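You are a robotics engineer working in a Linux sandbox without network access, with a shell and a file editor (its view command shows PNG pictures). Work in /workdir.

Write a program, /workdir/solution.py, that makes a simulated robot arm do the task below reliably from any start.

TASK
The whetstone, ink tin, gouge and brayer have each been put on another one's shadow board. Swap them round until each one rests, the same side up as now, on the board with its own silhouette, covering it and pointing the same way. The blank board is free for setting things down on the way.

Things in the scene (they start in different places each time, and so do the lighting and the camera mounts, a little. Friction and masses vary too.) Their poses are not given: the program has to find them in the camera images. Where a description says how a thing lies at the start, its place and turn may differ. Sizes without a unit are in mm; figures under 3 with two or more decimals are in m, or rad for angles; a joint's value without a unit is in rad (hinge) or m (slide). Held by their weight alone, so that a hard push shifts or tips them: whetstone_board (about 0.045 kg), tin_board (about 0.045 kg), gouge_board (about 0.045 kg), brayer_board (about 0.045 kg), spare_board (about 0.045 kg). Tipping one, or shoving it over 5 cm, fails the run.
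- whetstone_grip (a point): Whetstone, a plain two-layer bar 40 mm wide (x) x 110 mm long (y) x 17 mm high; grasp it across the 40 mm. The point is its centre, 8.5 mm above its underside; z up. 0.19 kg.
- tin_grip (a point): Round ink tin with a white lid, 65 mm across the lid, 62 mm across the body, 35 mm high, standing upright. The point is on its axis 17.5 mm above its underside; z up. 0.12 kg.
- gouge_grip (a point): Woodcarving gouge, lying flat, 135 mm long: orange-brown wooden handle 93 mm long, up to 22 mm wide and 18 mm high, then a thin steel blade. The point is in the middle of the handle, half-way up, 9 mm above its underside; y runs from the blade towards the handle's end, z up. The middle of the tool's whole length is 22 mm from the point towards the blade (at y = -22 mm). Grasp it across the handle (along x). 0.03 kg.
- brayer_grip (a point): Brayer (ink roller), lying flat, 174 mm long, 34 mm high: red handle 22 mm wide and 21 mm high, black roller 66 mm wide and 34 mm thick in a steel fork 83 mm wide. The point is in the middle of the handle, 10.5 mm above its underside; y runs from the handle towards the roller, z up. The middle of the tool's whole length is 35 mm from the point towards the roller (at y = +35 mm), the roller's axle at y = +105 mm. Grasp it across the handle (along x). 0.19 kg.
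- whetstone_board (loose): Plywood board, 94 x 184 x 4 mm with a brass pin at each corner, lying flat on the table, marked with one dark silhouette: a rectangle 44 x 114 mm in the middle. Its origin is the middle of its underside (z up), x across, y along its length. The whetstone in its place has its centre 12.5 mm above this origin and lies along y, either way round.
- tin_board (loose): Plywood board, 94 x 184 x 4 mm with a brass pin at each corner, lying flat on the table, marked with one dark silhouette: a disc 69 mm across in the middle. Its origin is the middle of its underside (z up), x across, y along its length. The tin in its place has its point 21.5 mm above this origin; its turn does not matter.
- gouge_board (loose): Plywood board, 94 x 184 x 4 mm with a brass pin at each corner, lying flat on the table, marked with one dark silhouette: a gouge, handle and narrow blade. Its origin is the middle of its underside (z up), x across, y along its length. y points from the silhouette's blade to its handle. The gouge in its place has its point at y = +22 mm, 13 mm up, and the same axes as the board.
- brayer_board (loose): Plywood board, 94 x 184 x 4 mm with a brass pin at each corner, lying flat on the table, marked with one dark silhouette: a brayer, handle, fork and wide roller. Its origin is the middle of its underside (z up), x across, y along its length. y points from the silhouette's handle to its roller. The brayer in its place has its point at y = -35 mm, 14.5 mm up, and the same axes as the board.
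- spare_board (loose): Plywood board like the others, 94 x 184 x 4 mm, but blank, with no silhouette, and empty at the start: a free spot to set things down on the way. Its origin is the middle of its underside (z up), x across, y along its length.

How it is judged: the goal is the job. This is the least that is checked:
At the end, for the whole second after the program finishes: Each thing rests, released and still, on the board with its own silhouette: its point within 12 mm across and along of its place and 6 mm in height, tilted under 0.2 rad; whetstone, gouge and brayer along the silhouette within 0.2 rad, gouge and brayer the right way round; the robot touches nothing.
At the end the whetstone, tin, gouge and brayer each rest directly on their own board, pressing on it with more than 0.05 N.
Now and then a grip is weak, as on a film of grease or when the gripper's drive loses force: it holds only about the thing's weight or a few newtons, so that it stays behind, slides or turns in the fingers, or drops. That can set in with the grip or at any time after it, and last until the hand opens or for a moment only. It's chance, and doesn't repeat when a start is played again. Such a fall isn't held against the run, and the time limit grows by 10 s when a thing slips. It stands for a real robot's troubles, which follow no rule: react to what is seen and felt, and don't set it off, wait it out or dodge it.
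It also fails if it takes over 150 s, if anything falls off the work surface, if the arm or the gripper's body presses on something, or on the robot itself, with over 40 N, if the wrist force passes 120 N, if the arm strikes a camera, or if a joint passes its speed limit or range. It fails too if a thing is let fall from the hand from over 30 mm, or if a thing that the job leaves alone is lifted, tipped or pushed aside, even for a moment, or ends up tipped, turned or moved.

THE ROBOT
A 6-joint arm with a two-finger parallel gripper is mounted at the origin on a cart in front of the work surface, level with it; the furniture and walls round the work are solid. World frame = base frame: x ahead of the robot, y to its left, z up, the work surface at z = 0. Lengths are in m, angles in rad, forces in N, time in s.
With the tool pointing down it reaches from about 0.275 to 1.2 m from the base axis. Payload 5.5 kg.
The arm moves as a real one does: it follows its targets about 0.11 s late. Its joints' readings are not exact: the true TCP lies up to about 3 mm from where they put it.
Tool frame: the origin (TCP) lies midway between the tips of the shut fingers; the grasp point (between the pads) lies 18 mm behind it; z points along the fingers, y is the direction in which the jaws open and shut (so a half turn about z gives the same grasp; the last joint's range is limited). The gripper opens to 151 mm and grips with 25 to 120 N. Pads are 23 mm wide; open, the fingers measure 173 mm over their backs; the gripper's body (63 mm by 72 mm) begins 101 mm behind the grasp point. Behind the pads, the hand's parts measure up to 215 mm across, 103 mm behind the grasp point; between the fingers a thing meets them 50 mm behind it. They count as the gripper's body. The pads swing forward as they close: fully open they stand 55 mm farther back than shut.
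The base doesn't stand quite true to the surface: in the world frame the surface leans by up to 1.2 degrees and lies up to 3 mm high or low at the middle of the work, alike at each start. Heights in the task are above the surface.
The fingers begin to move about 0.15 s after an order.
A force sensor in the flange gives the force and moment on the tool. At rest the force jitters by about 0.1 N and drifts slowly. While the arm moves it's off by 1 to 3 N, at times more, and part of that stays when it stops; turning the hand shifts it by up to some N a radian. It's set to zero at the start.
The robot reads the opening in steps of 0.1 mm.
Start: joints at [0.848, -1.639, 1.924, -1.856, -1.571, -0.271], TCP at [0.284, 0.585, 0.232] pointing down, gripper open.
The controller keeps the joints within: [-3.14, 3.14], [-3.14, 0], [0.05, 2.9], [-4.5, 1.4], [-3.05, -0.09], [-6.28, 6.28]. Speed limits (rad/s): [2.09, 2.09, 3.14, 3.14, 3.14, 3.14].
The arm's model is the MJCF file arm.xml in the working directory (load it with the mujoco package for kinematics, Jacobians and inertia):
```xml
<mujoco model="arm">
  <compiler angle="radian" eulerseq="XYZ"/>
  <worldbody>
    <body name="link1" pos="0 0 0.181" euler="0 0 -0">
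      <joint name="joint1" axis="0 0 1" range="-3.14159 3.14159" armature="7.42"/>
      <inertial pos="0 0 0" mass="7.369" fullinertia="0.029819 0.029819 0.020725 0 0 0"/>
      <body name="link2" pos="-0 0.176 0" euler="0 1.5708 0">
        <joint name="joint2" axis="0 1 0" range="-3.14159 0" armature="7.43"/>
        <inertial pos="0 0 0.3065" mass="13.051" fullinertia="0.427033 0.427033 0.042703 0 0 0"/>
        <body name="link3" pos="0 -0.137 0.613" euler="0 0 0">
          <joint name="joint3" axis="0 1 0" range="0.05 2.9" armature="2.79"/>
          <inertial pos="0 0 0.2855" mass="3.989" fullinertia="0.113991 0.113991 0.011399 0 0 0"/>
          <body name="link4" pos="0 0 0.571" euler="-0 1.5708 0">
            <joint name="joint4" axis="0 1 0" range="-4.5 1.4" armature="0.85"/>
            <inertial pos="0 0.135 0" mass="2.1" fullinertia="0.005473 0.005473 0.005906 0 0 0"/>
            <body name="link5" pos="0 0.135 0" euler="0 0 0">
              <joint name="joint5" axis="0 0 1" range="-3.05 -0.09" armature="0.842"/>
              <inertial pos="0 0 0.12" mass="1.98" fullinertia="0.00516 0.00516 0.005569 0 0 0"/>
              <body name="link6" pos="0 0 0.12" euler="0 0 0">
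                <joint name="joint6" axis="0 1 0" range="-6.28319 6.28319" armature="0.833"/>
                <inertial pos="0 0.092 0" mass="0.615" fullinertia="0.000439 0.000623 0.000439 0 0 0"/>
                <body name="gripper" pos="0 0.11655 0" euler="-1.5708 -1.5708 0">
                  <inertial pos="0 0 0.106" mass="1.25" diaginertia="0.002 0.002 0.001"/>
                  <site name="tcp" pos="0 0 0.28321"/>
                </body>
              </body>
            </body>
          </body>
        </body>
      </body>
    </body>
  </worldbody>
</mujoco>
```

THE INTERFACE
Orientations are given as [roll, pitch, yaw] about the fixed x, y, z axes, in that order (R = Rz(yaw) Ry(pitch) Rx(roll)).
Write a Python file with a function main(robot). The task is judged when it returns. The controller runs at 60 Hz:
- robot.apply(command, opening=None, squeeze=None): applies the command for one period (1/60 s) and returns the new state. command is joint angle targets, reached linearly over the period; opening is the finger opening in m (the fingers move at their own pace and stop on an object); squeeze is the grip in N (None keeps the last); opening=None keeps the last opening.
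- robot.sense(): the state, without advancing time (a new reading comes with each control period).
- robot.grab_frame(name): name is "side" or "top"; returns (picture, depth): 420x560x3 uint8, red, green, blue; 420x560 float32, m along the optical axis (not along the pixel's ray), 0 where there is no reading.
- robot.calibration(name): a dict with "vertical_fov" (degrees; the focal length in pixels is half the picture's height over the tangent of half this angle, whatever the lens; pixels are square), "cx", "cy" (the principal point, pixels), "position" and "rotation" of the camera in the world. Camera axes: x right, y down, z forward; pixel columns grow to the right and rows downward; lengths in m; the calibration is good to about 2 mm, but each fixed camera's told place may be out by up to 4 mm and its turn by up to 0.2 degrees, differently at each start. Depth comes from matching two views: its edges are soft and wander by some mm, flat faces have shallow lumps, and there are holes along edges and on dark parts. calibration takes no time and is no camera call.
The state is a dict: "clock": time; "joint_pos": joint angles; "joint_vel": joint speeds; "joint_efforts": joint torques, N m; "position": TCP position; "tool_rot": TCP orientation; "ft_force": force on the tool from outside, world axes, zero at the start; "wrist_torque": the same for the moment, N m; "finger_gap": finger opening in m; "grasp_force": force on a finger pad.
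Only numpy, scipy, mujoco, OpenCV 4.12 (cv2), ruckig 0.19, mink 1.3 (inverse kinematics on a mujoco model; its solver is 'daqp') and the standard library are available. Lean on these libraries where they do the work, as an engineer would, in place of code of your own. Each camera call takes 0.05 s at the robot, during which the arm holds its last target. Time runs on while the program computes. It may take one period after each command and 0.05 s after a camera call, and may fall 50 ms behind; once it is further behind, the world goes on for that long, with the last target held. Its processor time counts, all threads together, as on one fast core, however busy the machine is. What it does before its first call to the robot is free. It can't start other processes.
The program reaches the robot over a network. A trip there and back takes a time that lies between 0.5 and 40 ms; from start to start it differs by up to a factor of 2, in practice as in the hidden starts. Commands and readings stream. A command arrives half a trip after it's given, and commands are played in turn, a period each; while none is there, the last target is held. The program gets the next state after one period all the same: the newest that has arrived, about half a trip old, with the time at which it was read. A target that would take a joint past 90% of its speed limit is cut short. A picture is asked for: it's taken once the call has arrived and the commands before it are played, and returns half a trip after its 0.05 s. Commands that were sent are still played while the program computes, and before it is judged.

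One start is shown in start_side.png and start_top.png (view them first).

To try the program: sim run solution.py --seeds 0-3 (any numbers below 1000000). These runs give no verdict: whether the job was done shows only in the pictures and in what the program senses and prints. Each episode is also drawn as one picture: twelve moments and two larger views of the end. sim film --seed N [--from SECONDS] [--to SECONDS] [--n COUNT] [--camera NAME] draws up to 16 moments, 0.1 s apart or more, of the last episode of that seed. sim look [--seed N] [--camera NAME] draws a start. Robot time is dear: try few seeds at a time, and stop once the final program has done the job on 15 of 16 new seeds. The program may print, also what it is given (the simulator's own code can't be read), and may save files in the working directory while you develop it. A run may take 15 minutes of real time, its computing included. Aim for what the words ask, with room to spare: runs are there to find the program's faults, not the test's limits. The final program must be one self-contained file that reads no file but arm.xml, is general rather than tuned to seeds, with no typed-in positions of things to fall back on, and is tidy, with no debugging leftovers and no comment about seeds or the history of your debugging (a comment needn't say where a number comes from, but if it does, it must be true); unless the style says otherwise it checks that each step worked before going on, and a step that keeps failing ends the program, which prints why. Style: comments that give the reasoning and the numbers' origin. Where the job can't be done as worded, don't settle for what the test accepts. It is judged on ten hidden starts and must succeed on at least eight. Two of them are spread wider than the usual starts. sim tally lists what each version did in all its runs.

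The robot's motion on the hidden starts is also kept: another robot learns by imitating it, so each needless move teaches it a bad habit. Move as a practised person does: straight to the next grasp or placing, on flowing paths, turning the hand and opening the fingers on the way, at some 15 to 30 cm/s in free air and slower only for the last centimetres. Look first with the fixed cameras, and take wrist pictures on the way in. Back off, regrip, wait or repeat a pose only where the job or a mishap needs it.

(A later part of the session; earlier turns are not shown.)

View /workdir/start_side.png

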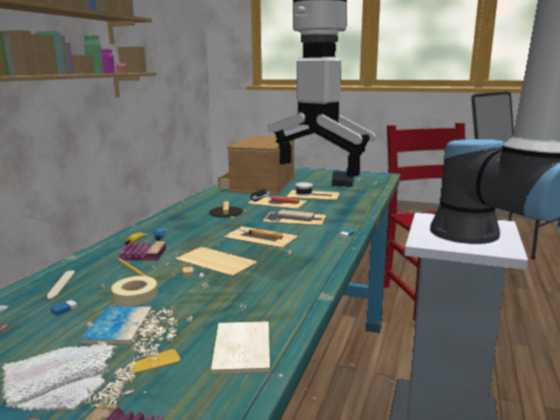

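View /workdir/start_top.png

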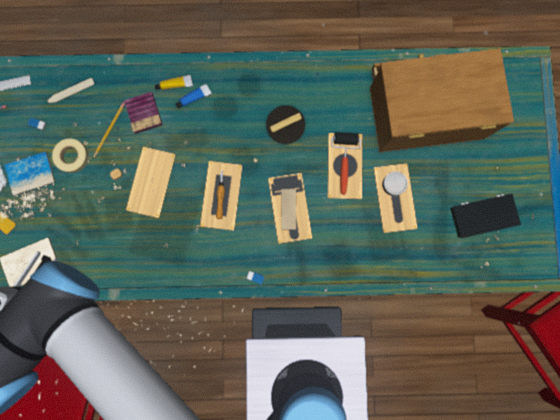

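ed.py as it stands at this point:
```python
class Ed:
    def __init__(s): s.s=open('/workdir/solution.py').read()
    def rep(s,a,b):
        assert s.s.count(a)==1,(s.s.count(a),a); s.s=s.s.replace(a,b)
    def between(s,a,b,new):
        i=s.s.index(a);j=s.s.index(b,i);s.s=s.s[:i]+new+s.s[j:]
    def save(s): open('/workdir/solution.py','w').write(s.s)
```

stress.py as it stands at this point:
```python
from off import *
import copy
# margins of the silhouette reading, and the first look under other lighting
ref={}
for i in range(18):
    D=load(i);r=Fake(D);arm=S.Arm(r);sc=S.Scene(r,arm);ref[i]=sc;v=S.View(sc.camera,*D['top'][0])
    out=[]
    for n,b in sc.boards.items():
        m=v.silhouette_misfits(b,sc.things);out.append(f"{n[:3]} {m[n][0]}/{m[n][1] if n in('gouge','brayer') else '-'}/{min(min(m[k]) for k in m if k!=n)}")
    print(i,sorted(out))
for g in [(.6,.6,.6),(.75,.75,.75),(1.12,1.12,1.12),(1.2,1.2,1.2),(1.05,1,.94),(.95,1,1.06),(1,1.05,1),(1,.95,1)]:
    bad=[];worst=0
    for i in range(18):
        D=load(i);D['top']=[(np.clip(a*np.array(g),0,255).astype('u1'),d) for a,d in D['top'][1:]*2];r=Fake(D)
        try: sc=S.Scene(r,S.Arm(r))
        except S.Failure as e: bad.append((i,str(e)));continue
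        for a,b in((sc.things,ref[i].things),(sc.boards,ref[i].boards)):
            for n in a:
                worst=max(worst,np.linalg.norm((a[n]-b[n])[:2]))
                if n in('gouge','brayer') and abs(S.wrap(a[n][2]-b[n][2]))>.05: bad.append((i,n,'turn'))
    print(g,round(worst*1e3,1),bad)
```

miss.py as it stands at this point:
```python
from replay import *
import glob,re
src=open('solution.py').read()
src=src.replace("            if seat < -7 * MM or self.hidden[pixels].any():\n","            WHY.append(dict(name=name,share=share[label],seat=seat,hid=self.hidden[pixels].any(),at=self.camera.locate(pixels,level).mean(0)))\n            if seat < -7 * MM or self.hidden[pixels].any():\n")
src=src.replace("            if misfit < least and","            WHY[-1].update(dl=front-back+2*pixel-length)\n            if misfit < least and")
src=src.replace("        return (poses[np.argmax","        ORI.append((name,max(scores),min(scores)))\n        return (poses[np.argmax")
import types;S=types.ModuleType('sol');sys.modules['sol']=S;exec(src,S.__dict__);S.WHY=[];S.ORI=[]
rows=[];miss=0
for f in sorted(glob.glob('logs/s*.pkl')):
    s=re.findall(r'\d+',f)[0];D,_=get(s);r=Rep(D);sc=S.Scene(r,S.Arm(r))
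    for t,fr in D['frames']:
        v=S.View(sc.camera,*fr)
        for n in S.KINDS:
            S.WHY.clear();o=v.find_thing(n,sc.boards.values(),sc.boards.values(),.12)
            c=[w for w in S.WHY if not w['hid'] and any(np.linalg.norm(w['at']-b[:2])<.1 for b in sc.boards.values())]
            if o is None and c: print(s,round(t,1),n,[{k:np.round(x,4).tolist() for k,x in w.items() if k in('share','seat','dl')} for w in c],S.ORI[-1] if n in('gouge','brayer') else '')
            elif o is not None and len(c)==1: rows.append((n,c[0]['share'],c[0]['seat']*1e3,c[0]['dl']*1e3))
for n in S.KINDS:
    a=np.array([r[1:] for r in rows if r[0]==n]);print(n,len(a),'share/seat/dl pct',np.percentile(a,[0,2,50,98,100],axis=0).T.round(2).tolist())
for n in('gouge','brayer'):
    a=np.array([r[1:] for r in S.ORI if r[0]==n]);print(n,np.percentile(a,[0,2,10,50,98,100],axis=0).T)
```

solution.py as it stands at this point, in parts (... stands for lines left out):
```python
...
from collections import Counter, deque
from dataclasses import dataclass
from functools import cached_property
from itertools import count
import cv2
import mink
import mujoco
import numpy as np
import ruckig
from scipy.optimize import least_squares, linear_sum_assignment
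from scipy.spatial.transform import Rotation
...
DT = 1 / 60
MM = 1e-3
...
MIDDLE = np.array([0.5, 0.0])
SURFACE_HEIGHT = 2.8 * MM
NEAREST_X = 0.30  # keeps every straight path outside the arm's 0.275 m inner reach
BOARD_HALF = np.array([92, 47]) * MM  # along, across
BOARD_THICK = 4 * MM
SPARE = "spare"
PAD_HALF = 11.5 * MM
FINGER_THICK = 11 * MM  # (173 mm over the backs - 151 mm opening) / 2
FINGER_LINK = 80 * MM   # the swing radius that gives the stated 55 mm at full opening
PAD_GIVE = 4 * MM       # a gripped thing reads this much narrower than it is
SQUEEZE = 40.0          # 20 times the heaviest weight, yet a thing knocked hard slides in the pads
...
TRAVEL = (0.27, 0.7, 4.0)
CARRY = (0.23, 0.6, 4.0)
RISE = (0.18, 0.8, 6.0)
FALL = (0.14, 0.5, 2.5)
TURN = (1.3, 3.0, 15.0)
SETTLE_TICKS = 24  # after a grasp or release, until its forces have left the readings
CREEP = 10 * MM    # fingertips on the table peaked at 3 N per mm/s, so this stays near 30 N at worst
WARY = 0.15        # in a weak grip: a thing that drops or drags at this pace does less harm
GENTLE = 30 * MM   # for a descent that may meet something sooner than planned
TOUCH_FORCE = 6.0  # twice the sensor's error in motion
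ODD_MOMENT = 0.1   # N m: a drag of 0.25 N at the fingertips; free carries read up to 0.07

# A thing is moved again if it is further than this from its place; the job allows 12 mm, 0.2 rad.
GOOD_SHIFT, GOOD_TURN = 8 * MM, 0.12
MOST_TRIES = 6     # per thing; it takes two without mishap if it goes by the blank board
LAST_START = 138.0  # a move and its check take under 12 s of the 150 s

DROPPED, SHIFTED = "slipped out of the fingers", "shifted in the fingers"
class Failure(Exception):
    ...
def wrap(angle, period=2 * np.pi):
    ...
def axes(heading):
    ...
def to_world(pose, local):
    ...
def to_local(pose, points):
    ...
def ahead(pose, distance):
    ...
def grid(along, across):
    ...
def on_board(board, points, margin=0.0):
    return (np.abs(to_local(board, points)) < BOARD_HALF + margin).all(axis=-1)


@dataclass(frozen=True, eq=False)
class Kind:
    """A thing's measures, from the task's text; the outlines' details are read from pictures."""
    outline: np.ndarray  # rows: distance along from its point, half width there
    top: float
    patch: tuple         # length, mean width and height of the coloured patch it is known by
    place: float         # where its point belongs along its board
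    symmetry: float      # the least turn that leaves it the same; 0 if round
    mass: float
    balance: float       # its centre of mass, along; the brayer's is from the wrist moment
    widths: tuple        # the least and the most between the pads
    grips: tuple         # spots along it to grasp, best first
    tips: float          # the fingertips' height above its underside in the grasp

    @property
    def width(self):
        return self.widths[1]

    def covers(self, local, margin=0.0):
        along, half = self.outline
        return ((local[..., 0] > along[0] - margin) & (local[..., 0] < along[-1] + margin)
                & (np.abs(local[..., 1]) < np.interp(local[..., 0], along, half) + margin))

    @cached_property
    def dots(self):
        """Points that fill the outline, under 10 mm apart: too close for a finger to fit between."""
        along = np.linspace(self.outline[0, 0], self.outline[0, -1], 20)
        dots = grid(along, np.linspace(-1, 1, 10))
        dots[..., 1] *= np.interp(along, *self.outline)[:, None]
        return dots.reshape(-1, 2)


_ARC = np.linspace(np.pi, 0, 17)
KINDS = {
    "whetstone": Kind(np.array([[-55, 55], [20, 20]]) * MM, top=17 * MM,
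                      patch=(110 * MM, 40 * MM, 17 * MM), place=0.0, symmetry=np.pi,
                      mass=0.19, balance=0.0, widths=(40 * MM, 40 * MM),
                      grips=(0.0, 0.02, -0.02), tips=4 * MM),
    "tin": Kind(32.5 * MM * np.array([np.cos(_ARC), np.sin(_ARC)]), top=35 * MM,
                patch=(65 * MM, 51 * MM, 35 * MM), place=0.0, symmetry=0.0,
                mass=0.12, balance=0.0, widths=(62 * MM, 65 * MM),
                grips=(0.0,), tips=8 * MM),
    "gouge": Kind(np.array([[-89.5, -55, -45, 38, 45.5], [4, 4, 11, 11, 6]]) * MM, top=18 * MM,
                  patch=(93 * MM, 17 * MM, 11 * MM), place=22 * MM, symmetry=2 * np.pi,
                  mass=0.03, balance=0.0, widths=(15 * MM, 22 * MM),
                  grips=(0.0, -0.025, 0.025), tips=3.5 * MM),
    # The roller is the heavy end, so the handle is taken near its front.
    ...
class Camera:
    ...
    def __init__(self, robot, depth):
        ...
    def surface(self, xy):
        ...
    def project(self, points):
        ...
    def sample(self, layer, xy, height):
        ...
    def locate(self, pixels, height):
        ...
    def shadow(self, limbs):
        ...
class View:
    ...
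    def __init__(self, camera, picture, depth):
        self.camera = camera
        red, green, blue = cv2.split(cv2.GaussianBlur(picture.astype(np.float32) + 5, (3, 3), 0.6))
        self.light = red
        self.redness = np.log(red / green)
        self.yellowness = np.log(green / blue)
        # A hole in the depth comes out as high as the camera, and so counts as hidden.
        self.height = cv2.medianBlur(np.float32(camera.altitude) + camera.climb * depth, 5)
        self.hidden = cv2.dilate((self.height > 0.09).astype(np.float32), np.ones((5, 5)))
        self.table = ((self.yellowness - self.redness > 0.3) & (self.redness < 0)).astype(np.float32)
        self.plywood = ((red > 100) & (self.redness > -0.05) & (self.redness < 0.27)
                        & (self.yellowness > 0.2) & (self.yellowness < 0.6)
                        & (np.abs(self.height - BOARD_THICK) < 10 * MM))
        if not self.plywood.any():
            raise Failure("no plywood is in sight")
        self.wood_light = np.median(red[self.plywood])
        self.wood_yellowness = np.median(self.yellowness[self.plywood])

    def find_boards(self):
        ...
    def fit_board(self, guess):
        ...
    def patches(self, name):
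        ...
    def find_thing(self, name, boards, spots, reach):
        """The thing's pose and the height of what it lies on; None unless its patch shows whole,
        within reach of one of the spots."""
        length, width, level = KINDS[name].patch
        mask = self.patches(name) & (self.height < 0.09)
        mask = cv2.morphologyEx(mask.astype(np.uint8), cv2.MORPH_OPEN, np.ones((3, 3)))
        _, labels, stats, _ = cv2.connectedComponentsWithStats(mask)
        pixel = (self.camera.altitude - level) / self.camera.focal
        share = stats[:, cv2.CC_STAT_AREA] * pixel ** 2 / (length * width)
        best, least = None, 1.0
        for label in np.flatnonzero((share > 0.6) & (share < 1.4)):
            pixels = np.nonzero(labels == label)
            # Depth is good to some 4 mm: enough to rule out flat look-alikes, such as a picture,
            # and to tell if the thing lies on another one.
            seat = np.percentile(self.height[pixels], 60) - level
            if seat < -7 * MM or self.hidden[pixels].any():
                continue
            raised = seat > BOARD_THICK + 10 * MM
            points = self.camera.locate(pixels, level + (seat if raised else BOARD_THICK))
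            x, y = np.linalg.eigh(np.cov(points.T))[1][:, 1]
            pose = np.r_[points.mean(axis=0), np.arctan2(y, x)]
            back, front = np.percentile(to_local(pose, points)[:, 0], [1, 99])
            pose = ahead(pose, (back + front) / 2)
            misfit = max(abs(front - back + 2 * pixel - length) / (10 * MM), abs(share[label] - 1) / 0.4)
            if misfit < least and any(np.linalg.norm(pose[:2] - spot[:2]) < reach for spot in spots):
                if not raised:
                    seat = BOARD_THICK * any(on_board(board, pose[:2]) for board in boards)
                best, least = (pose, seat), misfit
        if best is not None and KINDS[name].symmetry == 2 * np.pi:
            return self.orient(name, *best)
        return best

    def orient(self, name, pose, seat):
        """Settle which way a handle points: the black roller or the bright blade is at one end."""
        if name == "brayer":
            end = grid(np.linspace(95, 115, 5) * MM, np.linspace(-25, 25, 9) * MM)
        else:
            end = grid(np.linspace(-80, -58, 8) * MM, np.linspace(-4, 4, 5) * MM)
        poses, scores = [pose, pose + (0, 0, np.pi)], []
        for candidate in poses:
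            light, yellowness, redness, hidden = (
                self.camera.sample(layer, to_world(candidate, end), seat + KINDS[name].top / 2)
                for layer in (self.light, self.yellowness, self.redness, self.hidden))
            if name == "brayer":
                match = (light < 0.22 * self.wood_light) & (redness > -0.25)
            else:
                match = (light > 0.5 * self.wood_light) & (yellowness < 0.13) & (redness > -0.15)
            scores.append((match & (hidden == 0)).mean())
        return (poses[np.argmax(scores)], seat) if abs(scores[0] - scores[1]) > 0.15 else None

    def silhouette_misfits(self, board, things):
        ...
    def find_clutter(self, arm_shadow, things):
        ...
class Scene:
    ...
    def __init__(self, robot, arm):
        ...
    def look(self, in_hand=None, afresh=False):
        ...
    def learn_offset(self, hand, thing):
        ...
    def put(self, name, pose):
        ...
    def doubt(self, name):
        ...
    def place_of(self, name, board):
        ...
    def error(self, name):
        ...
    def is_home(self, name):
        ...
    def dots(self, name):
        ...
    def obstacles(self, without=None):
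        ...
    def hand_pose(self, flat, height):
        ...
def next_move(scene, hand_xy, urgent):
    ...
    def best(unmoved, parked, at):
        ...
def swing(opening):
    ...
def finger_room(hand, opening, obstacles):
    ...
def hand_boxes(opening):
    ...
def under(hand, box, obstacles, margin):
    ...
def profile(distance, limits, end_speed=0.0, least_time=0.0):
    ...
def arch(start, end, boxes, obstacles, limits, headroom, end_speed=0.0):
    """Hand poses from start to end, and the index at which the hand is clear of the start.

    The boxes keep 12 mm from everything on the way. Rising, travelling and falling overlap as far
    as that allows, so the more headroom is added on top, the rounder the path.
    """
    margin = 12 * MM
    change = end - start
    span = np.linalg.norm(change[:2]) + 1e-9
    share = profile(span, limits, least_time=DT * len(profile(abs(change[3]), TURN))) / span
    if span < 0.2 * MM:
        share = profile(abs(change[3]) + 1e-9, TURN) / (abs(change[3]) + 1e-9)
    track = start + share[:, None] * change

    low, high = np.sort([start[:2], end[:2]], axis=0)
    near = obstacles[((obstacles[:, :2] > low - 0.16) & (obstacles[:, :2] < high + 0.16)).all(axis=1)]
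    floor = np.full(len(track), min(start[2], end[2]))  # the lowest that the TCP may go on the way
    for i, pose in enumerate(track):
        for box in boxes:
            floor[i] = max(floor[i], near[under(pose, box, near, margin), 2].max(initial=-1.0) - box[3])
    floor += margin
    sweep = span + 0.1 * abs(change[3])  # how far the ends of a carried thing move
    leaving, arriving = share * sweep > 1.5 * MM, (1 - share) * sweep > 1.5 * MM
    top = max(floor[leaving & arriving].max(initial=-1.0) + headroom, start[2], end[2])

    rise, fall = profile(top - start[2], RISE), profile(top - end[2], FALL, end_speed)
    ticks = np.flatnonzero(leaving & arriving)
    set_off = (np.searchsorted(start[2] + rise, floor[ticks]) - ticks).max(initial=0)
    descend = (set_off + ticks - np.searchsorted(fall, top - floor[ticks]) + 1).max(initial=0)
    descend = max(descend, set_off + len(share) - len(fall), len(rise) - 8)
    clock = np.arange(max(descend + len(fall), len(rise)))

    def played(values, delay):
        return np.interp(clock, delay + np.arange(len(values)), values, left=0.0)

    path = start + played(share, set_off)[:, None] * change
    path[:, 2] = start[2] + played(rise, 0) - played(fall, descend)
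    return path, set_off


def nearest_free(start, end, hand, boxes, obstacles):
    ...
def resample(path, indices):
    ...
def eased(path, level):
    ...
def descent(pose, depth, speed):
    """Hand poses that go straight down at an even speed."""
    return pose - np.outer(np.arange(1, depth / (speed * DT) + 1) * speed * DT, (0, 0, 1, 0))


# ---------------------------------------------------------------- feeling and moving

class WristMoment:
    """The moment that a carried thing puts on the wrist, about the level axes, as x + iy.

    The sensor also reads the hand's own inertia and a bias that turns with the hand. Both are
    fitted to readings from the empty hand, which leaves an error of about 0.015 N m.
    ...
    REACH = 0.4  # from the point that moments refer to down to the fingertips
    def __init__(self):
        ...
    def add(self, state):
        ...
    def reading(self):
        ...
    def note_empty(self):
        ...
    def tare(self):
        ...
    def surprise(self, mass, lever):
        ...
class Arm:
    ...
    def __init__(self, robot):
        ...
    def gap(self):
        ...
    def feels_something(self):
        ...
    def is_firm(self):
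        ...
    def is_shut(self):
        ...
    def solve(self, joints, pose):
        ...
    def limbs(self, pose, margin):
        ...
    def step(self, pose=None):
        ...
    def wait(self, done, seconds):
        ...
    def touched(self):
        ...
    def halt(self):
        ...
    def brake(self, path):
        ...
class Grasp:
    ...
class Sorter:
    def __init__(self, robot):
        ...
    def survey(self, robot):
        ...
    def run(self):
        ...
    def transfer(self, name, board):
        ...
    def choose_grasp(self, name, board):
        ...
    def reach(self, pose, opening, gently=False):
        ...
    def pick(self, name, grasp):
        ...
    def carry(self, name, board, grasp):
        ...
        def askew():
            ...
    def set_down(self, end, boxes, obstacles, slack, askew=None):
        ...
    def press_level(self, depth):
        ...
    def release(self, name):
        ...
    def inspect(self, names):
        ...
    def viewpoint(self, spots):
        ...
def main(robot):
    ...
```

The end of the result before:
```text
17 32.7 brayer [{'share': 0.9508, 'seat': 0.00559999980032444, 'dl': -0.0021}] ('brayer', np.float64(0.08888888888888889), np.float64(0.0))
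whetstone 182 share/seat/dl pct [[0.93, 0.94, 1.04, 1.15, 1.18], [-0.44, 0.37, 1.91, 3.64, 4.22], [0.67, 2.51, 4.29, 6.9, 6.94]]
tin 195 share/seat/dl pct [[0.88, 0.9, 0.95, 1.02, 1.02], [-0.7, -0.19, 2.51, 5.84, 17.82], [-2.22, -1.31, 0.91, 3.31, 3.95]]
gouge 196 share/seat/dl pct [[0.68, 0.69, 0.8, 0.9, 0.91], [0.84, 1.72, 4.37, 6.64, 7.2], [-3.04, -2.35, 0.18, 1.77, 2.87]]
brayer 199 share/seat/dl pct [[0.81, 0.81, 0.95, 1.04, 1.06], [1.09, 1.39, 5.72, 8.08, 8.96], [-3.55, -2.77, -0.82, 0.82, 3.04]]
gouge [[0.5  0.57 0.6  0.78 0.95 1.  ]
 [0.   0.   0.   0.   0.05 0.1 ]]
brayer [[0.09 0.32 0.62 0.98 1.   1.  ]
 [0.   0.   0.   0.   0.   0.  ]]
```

```bash
cd /workdir; python - <<'E'
from ed import Ed
e=Ed();rep=e.rep
rep("""        self.table = (""","""        self.tall = (self.height > 0.09) & (self.height < 1.0)  # without the holes
        self.table = (""")
rep("light, yellowness, redness, hidden = (","light, yellowness, redness, tall = (")
rep("self.redness, self.hidden))","self.redness, self.tall))")
rep("(match & (hidden == 0)).mean()","(match & (tall == 0)).mean()")
rep("light < 0.22 * self.wood_light","light < 0.25 * self.wood_light")
rep("patch=(93 * MM, 17 * MM","patch=(93 * MM, 14 * MM")
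rep("misfit = max(abs(front - back + 2 * pixel - length) / (10 * MM), abs(share[label] - 1) / 0.4)","misfit = max(abs(front - back + 1.5 * pixel - length) / (12 * MM), abs(share[label] - 1) / 0.4)")
rep("ODD_MOMENT = 0.1   # N m: a drag of 0.25 N at the fingertips; free carries read up to 0.07","ODD_MOMENT = 0.15  # N m: a drag of 0.4 N at the fingertips; free carries mostly stay under 0.07")
rep("which leaves an error of about 0.015 N m.","which leaves an error of some 0.03 N m.")
rep("""    floor = np.full(len(track), min(start[2], end[2]))  # the lowest that the TCP may go on the way
""","""    # The lowest that the TCP may go on the way. Grasps are under 15 mm, so it clears the boards.
    floor = np.full(len(track), min(start[2], end[2], 15 * MM))
""")
e.save()
E
sed -i 's/front-back+2\*pixel/front-back+1.5*pixel/' miss.py; python miss.py; python stress.py | tail -8; cat solution.py
```

```text
whetstone 182 share/seat/dl pct [[0.93, 0.94, 1.04, 1.15, 1.18], [-0.44, 0.37, 1.91, 3.64, 4.22], [-0.71, 1.15, 2.94, 5.56, 5.6]]
tin 195 share/seat/dl pct [[0.88, 0.9, 0.95, 1.02, 1.02], [-0.7, -0.19, 2.51, 5.84, 17.82], [-3.55, -2.66, -0.44, 1.97, 2.61]]
gouge 196 share/seat/dl pct [[0.83, 0.84, 0.97, 1.09, 1.11], [0.84, 1.72, 4.37, 6.64, 7.2], [-4.39, -3.71, -1.21, 0.4, 1.49]]
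brayer 200 share/seat/dl pct [[0.81, 0.81, 0.95, 1.04, 1.06], [1.09, 1.39, 5.71, 8.08, 8.96], [-4.89, -4.11, -2.22, -0.59, 1.7]]
gouge [[0.5  0.57 0.6  0.78 0.95 1.  ]
 [0.   0.   0.   0.   0.05 0.1 ]]
brayer [[0.8  0.91 0.98 1.   1.   1.  ]
 [0.   0.   0.   0.   0.   0.02]]
(0.6, 0.6, 0.6) 1.6 []
(0.75, 0.75, 0.75) 1.6 []
(1.12, 1.12, 1.12) 1.6 []
(1.2, 1.2, 1.2) 1.9 []
(1.05, 1, 0.94) 2.3 []
(0.95, 1, 1.06) 1.5 []
(1, 1.05, 1) 1.7 []
(1, 0.95, 1) 1.4 []
"""Put the whetstone, ink tin, gouge and brayer back on their own shadow boards.

The top camera finds the boards and the things. A small search picks the order of moves with the
least travel, using the blank board to break each ring of swaps. Further pictures are taken while
the fingers shut or open, when the arm stands still anyway; they check the earlier moves. The
wrist sensor ends each set-down and, with the finger gap, tells when a thing slips.

A flat pose is (x, y, heading); the heading is the direction of the body's y axis, "along".
A hand pose is (x, y, z, heading) of the TCP, pointing down, with the jaws across the heading.
"""
from collections import Counter, deque
from dataclasses import dataclass
from functools import cached_property
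from itertools import count

import cv2
import mink
import mujoco
import numpy as np
import ruckig
from scipy.optimize import least_squares, linear_sum_assignment
from scipy.spatial.transform import Rotation

cv2.setNumThreads(1)  # all threads' time counts, so more of them gain nothing

DT = 1 / 60
MM = 1e-3

# The rig. The surface is off by the same amount at each start, and the camera reads its height
# only to some 7 mm, too coarse for an 18 mm handle. So its height, as the joints read it, was
# touched off once with the shut fingertips. Its lean is measured at each start.
MIDDLE = np.array([0.5, 0.0])
SURFACE_HEIGHT = 2.8 * MM
NEAREST_X = 0.30  # keeps every straight path outside the arm's 0.275 m inner reach

BOARD_HALF = np.array([92, 47]) * MM  # along, across
BOARD_THICK = 4 * MM
SPARE = "spare"

PAD_HALF = 11.5 * MM
FINGER_THICK = 11 * MM  # (173 mm over the backs - 151 mm opening) / 2
FINGER_LINK = 80 * MM   # the swing radius that gives the stated 55 mm at full opening
PAD_GIVE = 4 * MM       # a gripped thing reads this much narrower than it is
SQUEEZE = 40.0          # 20 times the heaviest weight, yet a thing knocked hard slides in the pads

# Speed, acceleration and jerk limits.
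TRAVEL = (0.27, 0.7, 4.0)
CARRY = (0.23, 0.6, 4.0)
RISE = (0.18, 0.8, 6.0)
FALL = (0.14, 0.5, 2.5)
TURN = (1.3, 3.0, 15.0)
SETTLE_TICKS = 24  # after a grasp or release, until its forces have left the readings
CREEP = 10 * MM    # fingertips on the table peaked at 3 N per mm/s, so this stays near 30 N at worst
WARY = 0.15        # in a weak grip: a thing that drops or drags at this pace does less harm
GENTLE = 30 * MM   # for a descent that may meet something sooner than planned
TOUCH_FORCE = 6.0  # twice the sensor's error in motion
ODD_MOMENT = 0.15  # N m: a drag of 0.4 N at the fingertips; free carries mostly stay under 0.07

# A thing is moved again if it is further than this from its place; the job allows 12 mm, 0.2 rad.
GOOD_SHIFT, GOOD_TURN = 8 * MM, 0.12
MOST_TRIES = 6     # per thing; it takes two without mishap if it goes by the blank board
LAST_START = 138.0  # a move and its check take under 12 s of the 150 s


DROPPED, SHIFTED = "slipped out of the fingers", "shifted in the fingers"


class Failure(Exception):
    """The job can't be carried on."""


# ---------------------------------------------------------------- flat geometry

def wrap(angle, period=2 * np.pi):
    return (angle + period / 2) % period - period / 2


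def axes(heading):
    """Rows: the unit vectors along and across."""
    c, s = np.cos(heading), np.sin(heading)
    return np.array([[c, s], [-s, c]])


def to_world(pose, local):
    return pose[:2] + np.asarray(local) @ axes(pose[2])


def to_local(pose, points):
    return (points - pose[:2]) @ axes(pose[2]).T


def ahead(pose, distance):
    return np.r_[to_world(pose, (distance, 0)), pose[2]]


def grid(along, across):
    return np.stack(np.meshgrid(along, across, indexing="ij"), axis=-1)


def on_board(board, points, margin=0.0):
    return (np.abs(to_local(board, points)) < BOARD_HALF + margin).all(axis=-1)


@dataclass(frozen=True, eq=False)
class Kind:
    """A thing's measures, from the task's text; the outlines' details are read from pictures."""
    outline: np.ndarray  # rows: distance along from its point, half width there
    top: float
    patch: tuple         # length, mean width and height of the coloured patch it is known by
    place: float         # where its point belongs along its board
    symmetry: float      # the least turn that leaves it the same; 0 if round
    mass: float
    balance: float       # its centre of mass, along; the brayer's is from the wrist moment
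    widths: tuple        # the least and the most between the pads
    grips: tuple         # spots along it to grasp, best first
    tips: float          # the fingertips' height above its underside in the grasp

    @property
    def width(self):
        return self.widths[1]

    def covers(self, local, margin=0.0):
        along, half = self.outline
        return ((local[..., 0] > along[0] - margin) & (local[..., 0] < along[-1] + margin)
                & (np.abs(local[..., 1]) < np.interp(local[..., 0], along, half) + margin))

    @cached_property
    def dots(self):
        """Points that fill the outline, under 10 mm apart: too close for a finger to fit between."""
        along = np.linspace(self.outline[0, 0], self.outline[0, -1], 20)
        dots = grid(along, np.linspace(-1, 1, 10))
        dots[..., 1] *= np.interp(along, *self.outline)[:, None]
        return dots.reshape(-1, 2)


_ARC = np.linspace(np.pi, 0, 17)
KINDS = {
    "whetstone": Kind(np.array([[-55, 55], [20, 20]]) * MM, top=17 * MM,
                      patch=(110 * MM, 40 * MM, 17 * MM), place=0.0, symmetry=np.pi,
                      mass=0.19, balance=0.0, widths=(40 * MM, 40 * MM),
                      grips=(0.0, 0.02, -0.02), tips=4 * MM),
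    "tin": Kind(32.5 * MM * np.array([np.cos(_ARC), np.sin(_ARC)]), top=35 * MM,
                patch=(65 * MM, 51 * MM, 35 * MM), place=0.0, symmetry=0.0,
                mass=0.12, balance=0.0, widths=(62 * MM, 65 * MM),
                grips=(0.0,), tips=8 * MM),
    "gouge": Kind(np.array([[-89.5, -55, -45, 38, 45.5], [4, 4, 11, 11, 6]]) * MM, top=18 * MM,
                  patch=(93 * MM, 14 * MM, 11 * MM), place=22 * MM, symmetry=2 * np.pi,
                  mass=0.03, balance=0.0, widths=(15 * MM, 22 * MM),
                  grips=(0.0, -0.025, 0.025), tips=3.5 * MM),
    # The roller is the heavy end, so the handle is taken near its front.
    "brayer": Kind(np.array([[-52, -40, 52, 53, 74, 75, 108, 109, 122],
                             [6, 11, 11, 3, 3, 41.5, 41.5, 33, 33]]) * MM, top=34 * MM,
                   patch=(104 * MM, 19 * MM, 13 * MM), place=-35 * MM, symmetry=2 * np.pi,
                   mass=0.19, balance=80 * MM, widths=(18 * MM, 22 * MM),
                   grips=(0.03, 0.015, 0.0), tips=4 * MM),
}


# ---------------------------------------------------------------- seeing

class Camera:
    """The top camera's geometry, and the work surface under it."""

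    def __init__(self, robot, depth):
        calibration = robot.calibration("top")
        self.shape = depth.shape
        self.focal = self.shape[0] / 2 / np.tan(np.radians(calibration["vertical_fov"]) / 2)
        self.centre = np.array([calibration["cx"], calibration["cy"]])
        self.position = np.asarray(calibration["position"])
        self.rotation = Rotation.from_euler("xyz", calibration["rotation"]).as_matrix()
        rows, columns = np.indices(self.shape)
        slopes = (np.dstack([columns, rows]) - self.centre) / self.focal
        self.rays = slopes @ self.rotation[:, :2].T + self.rotation[:, 2]

        points = (self.position + self.rays * depth[..., None])[::4, ::4].reshape(-1, 3)
        points = points[np.linalg.norm(points[:, :2] - MIDDLE, axis=1) < 0.7]
        terms = np.c_[points[:, :2] - MIDDLE, np.ones(len(points))]
        plane = np.zeros(3)
        for band in (25 * MM, 12 * MM, 8 * MM):  # down to twice the depth noise
            near = np.abs(terms @ plane - points[:, 2]) < band
            plane = np.linalg.lstsq(terms[near], points[near, 2], rcond=None)[0]
        self.lean = plane[:2]
        # Heights count from the plane as this camera reads it, so that its own errors cancel.
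        self.altitude = self.position[2] - plane[2] - (self.position[:2] - MIDDLE) @ self.lean
        self.climb = (self.rays[..., 2] - self.rays[..., :2] @ self.lean).astype(np.float32)

    def surface(self, xy):
        return SURFACE_HEIGHT + (xy - MIDDLE) @ self.lean

    def project(self, points):
        """The pixels of world points, and the pixels per metre at each."""
        seen = (points - self.position) @ self.rotation
        scale = self.focal / seen[..., 2:]
        return seen[..., :2] * scale + self.centre, scale[..., 0]

    def sample(self, layer, xy, height):
        """A picture layer's values at a 2-D array of points that lie at a height above the surface."""
        pixels, _ = self.project(np.dstack([xy, self.surface(xy) + height]))
        return cv2.remap(layer.astype(np.float32, copy=False), pixels.astype(np.float32), None,
                         cv2.INTER_LINEAR)

    def locate(self, pixels, height):
        """Where the pixels' rays are at a height above the surface."""
        drop = self.surface(self.position[:2]) + height - self.position[2]
        return self.position[:2] + self.rays[pixels][:, :2] * (drop / self.climb[pixels])[:, None]

    def shadow(self, limbs):
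        """The pixels hidden by limbs, each given as two end points and a radius."""
        mask = np.zeros(self.shape, np.uint8)
        for start, end, radius in limbs:
            pixels, scale = self.project(np.array([start, end]))
            cv2.line(mask, *pixels.round().astype(int).tolist(), 1, int(2 * radius * scale.max()))
        return mask


class View:
    """One picture, read by colour ratios, which change little with the lighting.

    Measured (log red/green, log green/blue): plywood (0.12, 0.34), whetstone (0.09, 0.18),
    lid and steel (0, 0), gouge handle (0.36, 0.9), brayer handle (0.9, 0.4); the table is green.
    The limits lie about half-way between a colour and those that can border on it.
    """

    def __init__(self, camera, picture, depth):
        self.camera = camera
        red, green, blue = cv2.split(cv2.GaussianBlur(picture.astype(np.float32) + 5, (3, 3), 0.6))
        self.light = red
        self.redness = np.log(red / green)
        self.yellowness = np.log(green / blue)
        # A hole in the depth comes out as high as the camera, and so counts as hidden.
        self.height = cv2.medianBlur(np.float32(camera.altitude) + camera.climb * depth, 5)
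        self.hidden = cv2.dilate((self.height > 0.09).astype(np.float32), np.ones((5, 5)))
        self.tall = (self.height > 0.09) & (self.height < 1.0)  # without the holes
        self.table = ((self.yellowness - self.redness > 0.3) & (self.redness < 0)).astype(np.float32)
        self.plywood = ((red > 100) & (self.redness > -0.05) & (self.redness < 0.27)
                        & (self.yellowness > 0.2) & (self.yellowness < 0.6)
                        & (np.abs(self.height - BOARD_THICK) < 10 * MM))
        if not self.plywood.any():
            raise Failure("no plywood is in sight")
        self.wood_light = np.median(red[self.plywood])
        self.wood_yellowness = np.median(self.yellowness[self.plywood])

    def find_boards(self):
        """Up to five boards, by matching a plywood rim with table outside it."""
        cell = 4 * MM
        spots = grid(np.arange(0.2, 1.0, cell), np.arange(-0.75, 0.75, cell))
        # Ink and things cover parts of the rim, so what is neither plywood nor table counts in part.
        covered = (self.table == 0) & (np.abs(self.height) < 0.06)
        wood = self.camera.sample(np.maximum(self.plywood, 0.6 * covered), spots, BOARD_THICK)
        window = grid(*[np.arange(-28, 29) * cell] * 2)
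        headings = np.radians(np.arange(-90, 90, 6))
        scores = []
        for heading in headings:
            outside = (np.abs(window @ axes(heading).T) - BOARD_HALF).max(axis=-1)
            rim, ring = (outside < 0) & (outside > -0.016), (outside > 0) & (outside < 0.008)
            kernel = rim / rim.sum() - ring / ring.sum()
            scores.append(cv2.filter2D(wood, -1, kernel.astype(np.float32)))
        score, best = np.max(scores, axis=0), np.argmax(scores, axis=0)
        boards = []
        while len(boards) < 5 and score.max() > 0.35:  # boards score 0.5 and up
            peak = np.unravel_index(score.argmax(), score.shape)
            guess = np.r_[spots[peak], headings[best[peak]]]
            score[on_board(guess, spots, 0.035)] = 0  # no other board's middle can be this near
            for shift in (0.0, 0.02, -0.02):  # an overhanging roller can pull the match along
                board = self.fit_board(ahead(guess, shift))
                if board is not None:
                    boards.append(board)
                    break
        return boards

    def fit_board(self, guess):
        """The pose that fits the plywood-to-table edges near a guess; None if too few show."""
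        normals = np.repeat([[0, 1], [0, -1], [1, 0], [-1, 0]], [20, 20, 10, 10], axis=0)
        spread = np.concatenate([np.linspace(-0.88, 0.88, n) for n in (20, 20, 10, 10)])
        rim = (normals + np.abs(normals[:, ::-1]) * spread[:, None]) * BOARD_HALF
        steps = np.arange(-16, 16, 0.5) * MM
        lines = to_world(guess, rim[:, None] + normals[:, None] * steps[:, None])
        light, table, hidden = (self.camera.sample(layer, lines, BOARD_THICK)
                                for layer in (self.light, self.table, self.hidden))
        # The fall in brightness over 4 mm, where table shows 2 mm further out.
        fall = (light[:, :-12] - light[:, 8:-4]) * (table[:, 12:] > 0.3) * (hidden[:, 4:-8] == 0)
        found = fall.max(axis=1) > 0.3 * self.wood_light
        edges = lines[np.arange(len(rim)), fall.argmax(axis=1) + 4][found]
        rim, normals = rim[found], normals[found]
        if len(edges) < 20:
            return None
        fit = least_squares(lambda pose: ((to_local(pose, edges) - rim) * normals).sum(axis=1),
                            guess, loss="cauchy", f_scale=MM, x_scale=(1, 1, 10), gtol=None, xtol=1e-4)
< truncated lines 305-736 >
..._target(mink.SE3.from_rotation_and_translation(turn, pose[:3]))
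        joints.integrate_inplace(mink.solve_ik(joints, [self.task], DT, "daqp", damping=1e-6), DT)

    def limbs(self, pose, margin):
        """The arm at a hand pose as rods (start, end, radius); the radii are read from pictures."""
        self.trial.update(self.joints.q)
        for share in (0.35, 0.7, 1.0, 1.0):
            self.solve(self.trial, self.pose + share * (pose - self.pose))
        at = {name: self.trial.data.body(name).xpos.copy()
              for name in ("link2", "link3", "link4", "link5", "link6")}
        knuckle = np.r_[axes(pose[3])[1] * 0.06, 0.0]
        palm = pose[:3] + (0, 0, 0.1)
        rods = [(pose[:3], palm, 0.05), (palm - knuckle, palm + knuckle, 0.03), (palm, at["link6"], 0.04),
                (at["link6"], at["link5"], 0.06), (at["link5"], at["link4"], 0.06),
                (at["link4"], at["link3"], 0.06), (at["link3"], at["link2"], 0.08)]
        return [(start, end, radius + margin) for start, end, radius in rods]

    def step(self, pose=None):
        if pose is not None:
            self.pose = pose.copy()
            self.solve(self.joints, pose)
        self.state = self.robot.apply(self.joints.q.copy(), self.opening, SQUEEZE)
        self.moment.add(self.state)
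        self.pushes.append(self.state["ft_force"][2])
        if self.feels_something():
            self.last_held = np.r_[self.state["position"][:2], self.state["tool_rot"][2]]

    def wait(self, done, seconds):
        for _ in range(round(seconds / DT)):
            if done():
                return True
            self.step()
        return False

    def touched(self):
        """An upward push beyond the sensor's level over the last 0.4 s."""
        return self.pushes[-1] - np.median(self.pushes) > TOUCH_FORCE

    def halt(self):
        """The targets run ahead of the arm, so they are taken back to where it is."""
        self.step(np.r_[self.state["position"], self.pose[3]])

    def brake(self, path):
        """Come to rest along the remaining path within 0.2 s, going no lower."""
        lowest = self.state["position"][2]
        for pose in resample(path, np.cumsum(np.linspace(1, 0, 12)) - 1):
            pose[2] = max(pose[2], lowest)
            self.step(pose)


@dataclass
class Grasp:
    hand: np.ndarray  # the hand's pose as the fingers shut
    opening: float    # on the way in
    twist: float      # the thing's heading less the hand's: 0 or half a turn
    sunk: float       # the TCP's height above the thing's underside
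    awkward: bool     # hemmed in or lying on something: the fingers may touch on the way in


class Sorter:
    def __init__(self, robot):
        self.arm = Arm(robot)
        self.scene = self.survey(robot)
        self.tries = Counter()
        self.slipped = None

    def survey(self, robot):
        """The first look. If something is missing, the arm may hide it, and moves further aside."""
        arm = self.arm
        for _ in range(2):
            try:
                return Scene(robot, arm)
            except Failure as reason:
                print(f"Looking again: {reason}.")
            start = arm.pose
            for distance in profile(0.1, TRAVEL):
                arm.step(start + (0, np.copysign(distance, start[1]), 0, 0))
        return Scene(robot, arm)

    def run(self):
        scene = self.scene
        while True:
            move = next_move(scene, self.arm.pose[:2], self.slipped)
            if move is None and not scene.unchecked:
                return
            if move is None:
                self.inspect(set(scene.unchecked))
            elif move[0] in scene.astray:
                self.inspect({move[0]})
            else:
                self.transfer(*move)

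    def transfer(self, name, board):
        arm, scene = self.arm, self.scene
        self.tries[name] += 1
        if self.tries[name] > MOST_TRIES:
            raise Failure(f"the {name} is still not in its place after {MOST_TRIES} tries")
        if arm.state["clock"] > LAST_START:
            raise Failure("time has run out")
        grasp = self.choose_grasp(name, board)
        mishap = self.pick(name, grasp) or self.carry(name, board, grasp)
        if not arm.is_shut():
            self.release(name)
        self.slipped = name if mishap else None
        if mishap:
            print(f"{arm.state['clock']:.1f} s: the {name} {mishap}")
            scene.doubt(name)
            self.inspect({name})

    def choose_grasp(self, name, board):
        """The grasp nearest to the usual one that leaves the fingers room at both ends of the move."""
        scene, kind = self.scene, KINDS[name]
        pose, place, seat = scene.things[name], scene.place_of(name, board), scene.seats[name]
        obstacles = scene.obstacles(without=name)
        # Room on each side of the thing: for all the stated errors, less once the offset is known.
        side = 11 * MM if scene.sightings else 15 * MM
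        if kind.symmetry:
            spots = [(along, ahead(pose, along), ahead(place, along), 0.2 * abs(along - kind.grips[0]))
                     for along in kind.grips]
        else:
            spots = [(0.0, np.r_[pose[:2], place[2] + turn], place + (0, 0, turn), 4 * MM * abs(turn))
                     for turn in np.radians(np.arange(-90, 90, 15))]
        options = []
        for along, start, end, cost in spots:
            # Of the two equal ways round, the one that keeps the wrist nearest to mid-range.
            turn = wrap(end[2] - start[2])
            start[2] = wrap(start[2] + turn / 2, np.pi) - turn / 2
            by_board = any(on_board(flat, start[:2], kind.width / 2 + side + FINGER_THICK)
                           for flat in scene.boards.values())
            sunk = max(kind.tips, by_board * BOARD_THICK + 2 * MM - seat) - swing(kind.width - PAD_GIVE)
            twist = pose[2] - start[2] if kind.symmetry else 0.0
            hand, there = scene.hand_pose(start, seat + sunk), scene.hand_pose(end, BOARD_THICK + sunk)
            for clear in (side, side - 4 * MM):
                opening = kind.width + 2 * clear
                room = min(finger_room(hand, opening, obstacles) + side - clear,
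                           finger_room(there, kind.width + 10 * MM, obstacles))
                crowding = 3 * max(0.0, side - room) + 2 * (side - clear)
                awkward = room < 8 * MM or seat > BOARD_THICK
                options.append((cost + crowding, Grasp(hand, opening, twist, sunk, awkward)))
        return min(options, key=lambda option: option[0])[1]

    def reach(self, pose, opening, gently=False):
        """Move the empty hand, setting the fingers on the way. False if it met something."""
        arm = self.arm
        boxes = hand_boxes(max(opening, min(arm.opening, 0.1)))
        path, clear = arch(arm.pose, pose, boxes, self.scene.obstacles(), TRAVEL, headroom=20 * MM)
        if gently:
            path = np.vstack([path[:clear], eased(path[clear:], pose[2] + 35 * MM)])
        for i, target in enumerate(path):
            if i == clear:
                arm.opening = opening
            arm.step(target)
            if i > SETTLE_TICKS:
                if arm.touched():
                    arm.halt()
                    return False
                arm.moment.note_empty()
        return True

    def pick(self, name, grasp):
        """Take hold of the thing. Returns the mishap, if there is one."""
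        arm, kind = self.arm, KINDS[name]
        if not self.reach(grasp.hand, grasp.opening, grasp.awkward):
            return "could not be reached: the fingers met something"
        arm.opening = 0.0
        arm.step()
        arm.moment.tare()
        self.scene.look(in_hand=name)
        firm = arm.wait(arm.is_firm, 0.8)
        if not kind.widths[0] - 2 * PAD_GIVE < arm.gap < kind.widths[1] + PAD_GIVE:
            return f"was missed: the fingers stopped {arm.gap / MM:.0f} mm apart"
        return None if firm else "was gripped too weakly"

    def carry(self, name, board, grasp):
        """Carry the thing to the board and set it down. Returns the mishap, if there is one."""
        arm, scene, kind = self.arm, self.scene, KINDS[name]
        start, place = arm.pose, scene.place_of(name, board)
        # Where the thing's point is, ahead of the hand; across, the jaws have centred it.
        point = to_local(start[[0, 1, 3]], scene.things[name][:2] - scene.offset)[0]
        heading = start[3] + (wrap(place[2] - grasp.twist - start[3]) if kind.symmetry else 0.0)
        end = scene.hand_pose(ahead(np.r_[place[:2], heading], -point), BOARD_THICK + grasp.sunk)
        facing = np.sign(np.cos(grasp.twist))
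        load = (*np.sort(point + facing * kind.outline[0, [0, -1]]), kind.outline[1].max(), -grasp.sunk)
        boxes, obstacles = [load, *hand_boxes(kind.width)], scene.obstacles(without=name)
        lever = point + facing * kind.balance

        def askew():
            """A thing held well off its balance swings down as soon as the grip weakens."""
            return (abs(lever) > 15 * MM and kind.mass > 0.1 and not arm.is_firm()
                    or arm.moment.surprise(kind.mass, lever) > ODD_MOMENT)

        slack = kind.top - kind.tips  # how far it can slide down the pads and still be held
        outcome = self.set_down(end, boxes, obstacles, slack, askew)
        if outcome == SHIFTED:
            # It may drag or drop on the rest of the way, so it goes down at the nearest free spot.
            spot = nearest_free(start, end, arm.pose, boxes[:2], obstacles)
            outcome = self.set_down(spot, boxes, obstacles, slack) or SHIFTED
        scene.put(name, ahead(arm.last_held, point) + (0, 0, grasp.twist))
        return outcome

    def set_down(self, end, boxes, obstacles, slack, askew=None):
        """Take the held thing to a hand pose and down until it touches. Returns the mishap, if any.
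        Without the test `askew`, the thing is known to have shifted and only has to get down."""
        arm, shifted = self.arm, askew is None
        above = end + (0, 0, 2.5 * MM, 0)  # the lean is good to 0.2 degrees: 2.5 mm over 0.7 m
        # Carried low, a thing that drops is unlikely to tumble.
        path, _ = arch(arm.pose, above, boxes, obstacles, CARRY, 0.0 if shifted else 12 * MM, CREEP)
        # In a weak grip it slides up the pads without a firm touch; 4 mm past the board it is down.
        path = np.vstack([path, descent(above, 6.5 * MM, CREEP)])
        held, alarms, wary = arm.gap, 0, False
        for tick in count():
            if not wary and (shifted or not arm.is_firm()):  # it may hang lower now
                path, wary = eased(path, end[2] + slack), True
            arm.step(path[0])
            if len(path) == 1:
                return None
            path = path[1:]
            settled = shifted or tick > SETTLE_TICKS
            landing = shifted or np.linalg.norm(arm.pose[:2] - end[:2]) < 3 * MM
            alarms = alarms + 1 if settled and not landing and askew() else 0
            if arm.gap < max(held - 6 * MM, MM) or alarms > 2:
                arm.brake(path)
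                # The fingers may have caught it by an edge, and then must not let go in the air.
                arm.wait(lambda: arm.is_shut() or arm.feels_something(), 0.6)
                if arm.is_shut():
                    return DROPPED
                if shifted:
                    return self.set_down(end, boxes, obstacles, slack)
                return SHIFTED
            if settled and arm.touched():
                arm.halt()
                if not landing:
                    return SHIFTED
                if arm.pose[2] > end[2] + 15 * MM:
                    self.press_level(arm.pose[2] - end[2] - 4 * MM)
                    return "touched down far too high"
                return None

    def press_level(self, depth):
        """One end touched early. Going on gently turns the thing level in the pads, unless it resists."""
        arm = self.arm
        level = np.median(arm.pushes)
        for target in descent(arm.pose, depth, 2 * CREEP):
            arm.step(target)
            if arm.pushes[-1] - level > 25.0:
                break
        arm.halt()

    def release(self, name):
        """Open just enough to clear the thing, and look while the fingers get going."""
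        arm = self.arm
        held = arm.gap
        arm.opening = max(arm.opening, max(held, KINDS[name].width) + 10 * MM)
        arm.step()
        self.scene.look(in_hand=name)
        if not arm.wait(lambda: arm.gap > min(held + 2 * MM, arm.opening - MM), 1.5):
            raise Failure("the fingers don't open")

    def inspect(self, names):
        """Draw the hand aside, no further than it takes to see these things, and look."""
        arm, scene = self.arm, self.scene
        opening = arm.opening or max(KINDS[name].width for name in names) + 22 * MM
        for spread in (0.0, 0.08, 0.2):
            astray = bool(names & scene.astray)
            shifts = (spread + 0.04 * astray) * np.vstack([np.eye(2), -np.eye(2)])
            spots = np.vstack([scene.dots(name)[::7] + shift for name in names for shift in shifts])
            self.reach(self.viewpoint(spots), opening)
            arm.wait(lambda: np.abs(arm.state["joint_vel"]).max() < 0.1, 0.3)
            scene.look(afresh=astray)
            names = names & scene.unchecked
            if not names:
                return
        raise Failure(f"the {' and '.join(sorted(names))} can't be seen lying the right side up")

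    def viewpoint(self, spots):
        """The nearest hand pose from which the arm hides none of the spots, or else the fewest."""
        arm, camera = self.arm, self.scene.camera
        obstacles = self.scene.obstacles()
        poses = []
        for distance in (0.1, 0.15, 0.2, 0.27, 0.35, 0.5):
            for direction in np.radians([180, -135, 135, -90, 90]):
                xy = arm.pose[:2] + distance * axes(direction)[0]
                xy[0] = max(xy[0], NEAREST_X)
                around = obstacles[np.linalg.norm(obstacles[:, :2] - xy, axis=1) < 0.13, 2]
                poses.append(np.r_[xy, max(0.08, around.max(initial=0.0) + 0.03), arm.pose[3]])
        options = []
        for pose in sorted(poses, key=lambda pose: np.linalg.norm(pose - arm.pose) + pose[2]):
            hidden = camera.sample(camera.shadow(arm.limbs(pose, 0.01)), spots[None], 0.02).sum()
            if hidden == 0:
                return pose
            options.append((hidden, pose))
        return min(options, key=lambda option: option[0])[1]


def main(robot):
    try:
        sorter = Sorter(robot)
        sorter.run()
    except Failure as reason:
        print(f"Stopped: {reason}.")
        return
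    for name in KINDS:
        along, across, turn = sorter.scene.error(name)
        print(f"{name}: in place to {along / MM:+.1f} mm along, {across / MM:+.1f} mm across, {turn:+.2f} rad")
```

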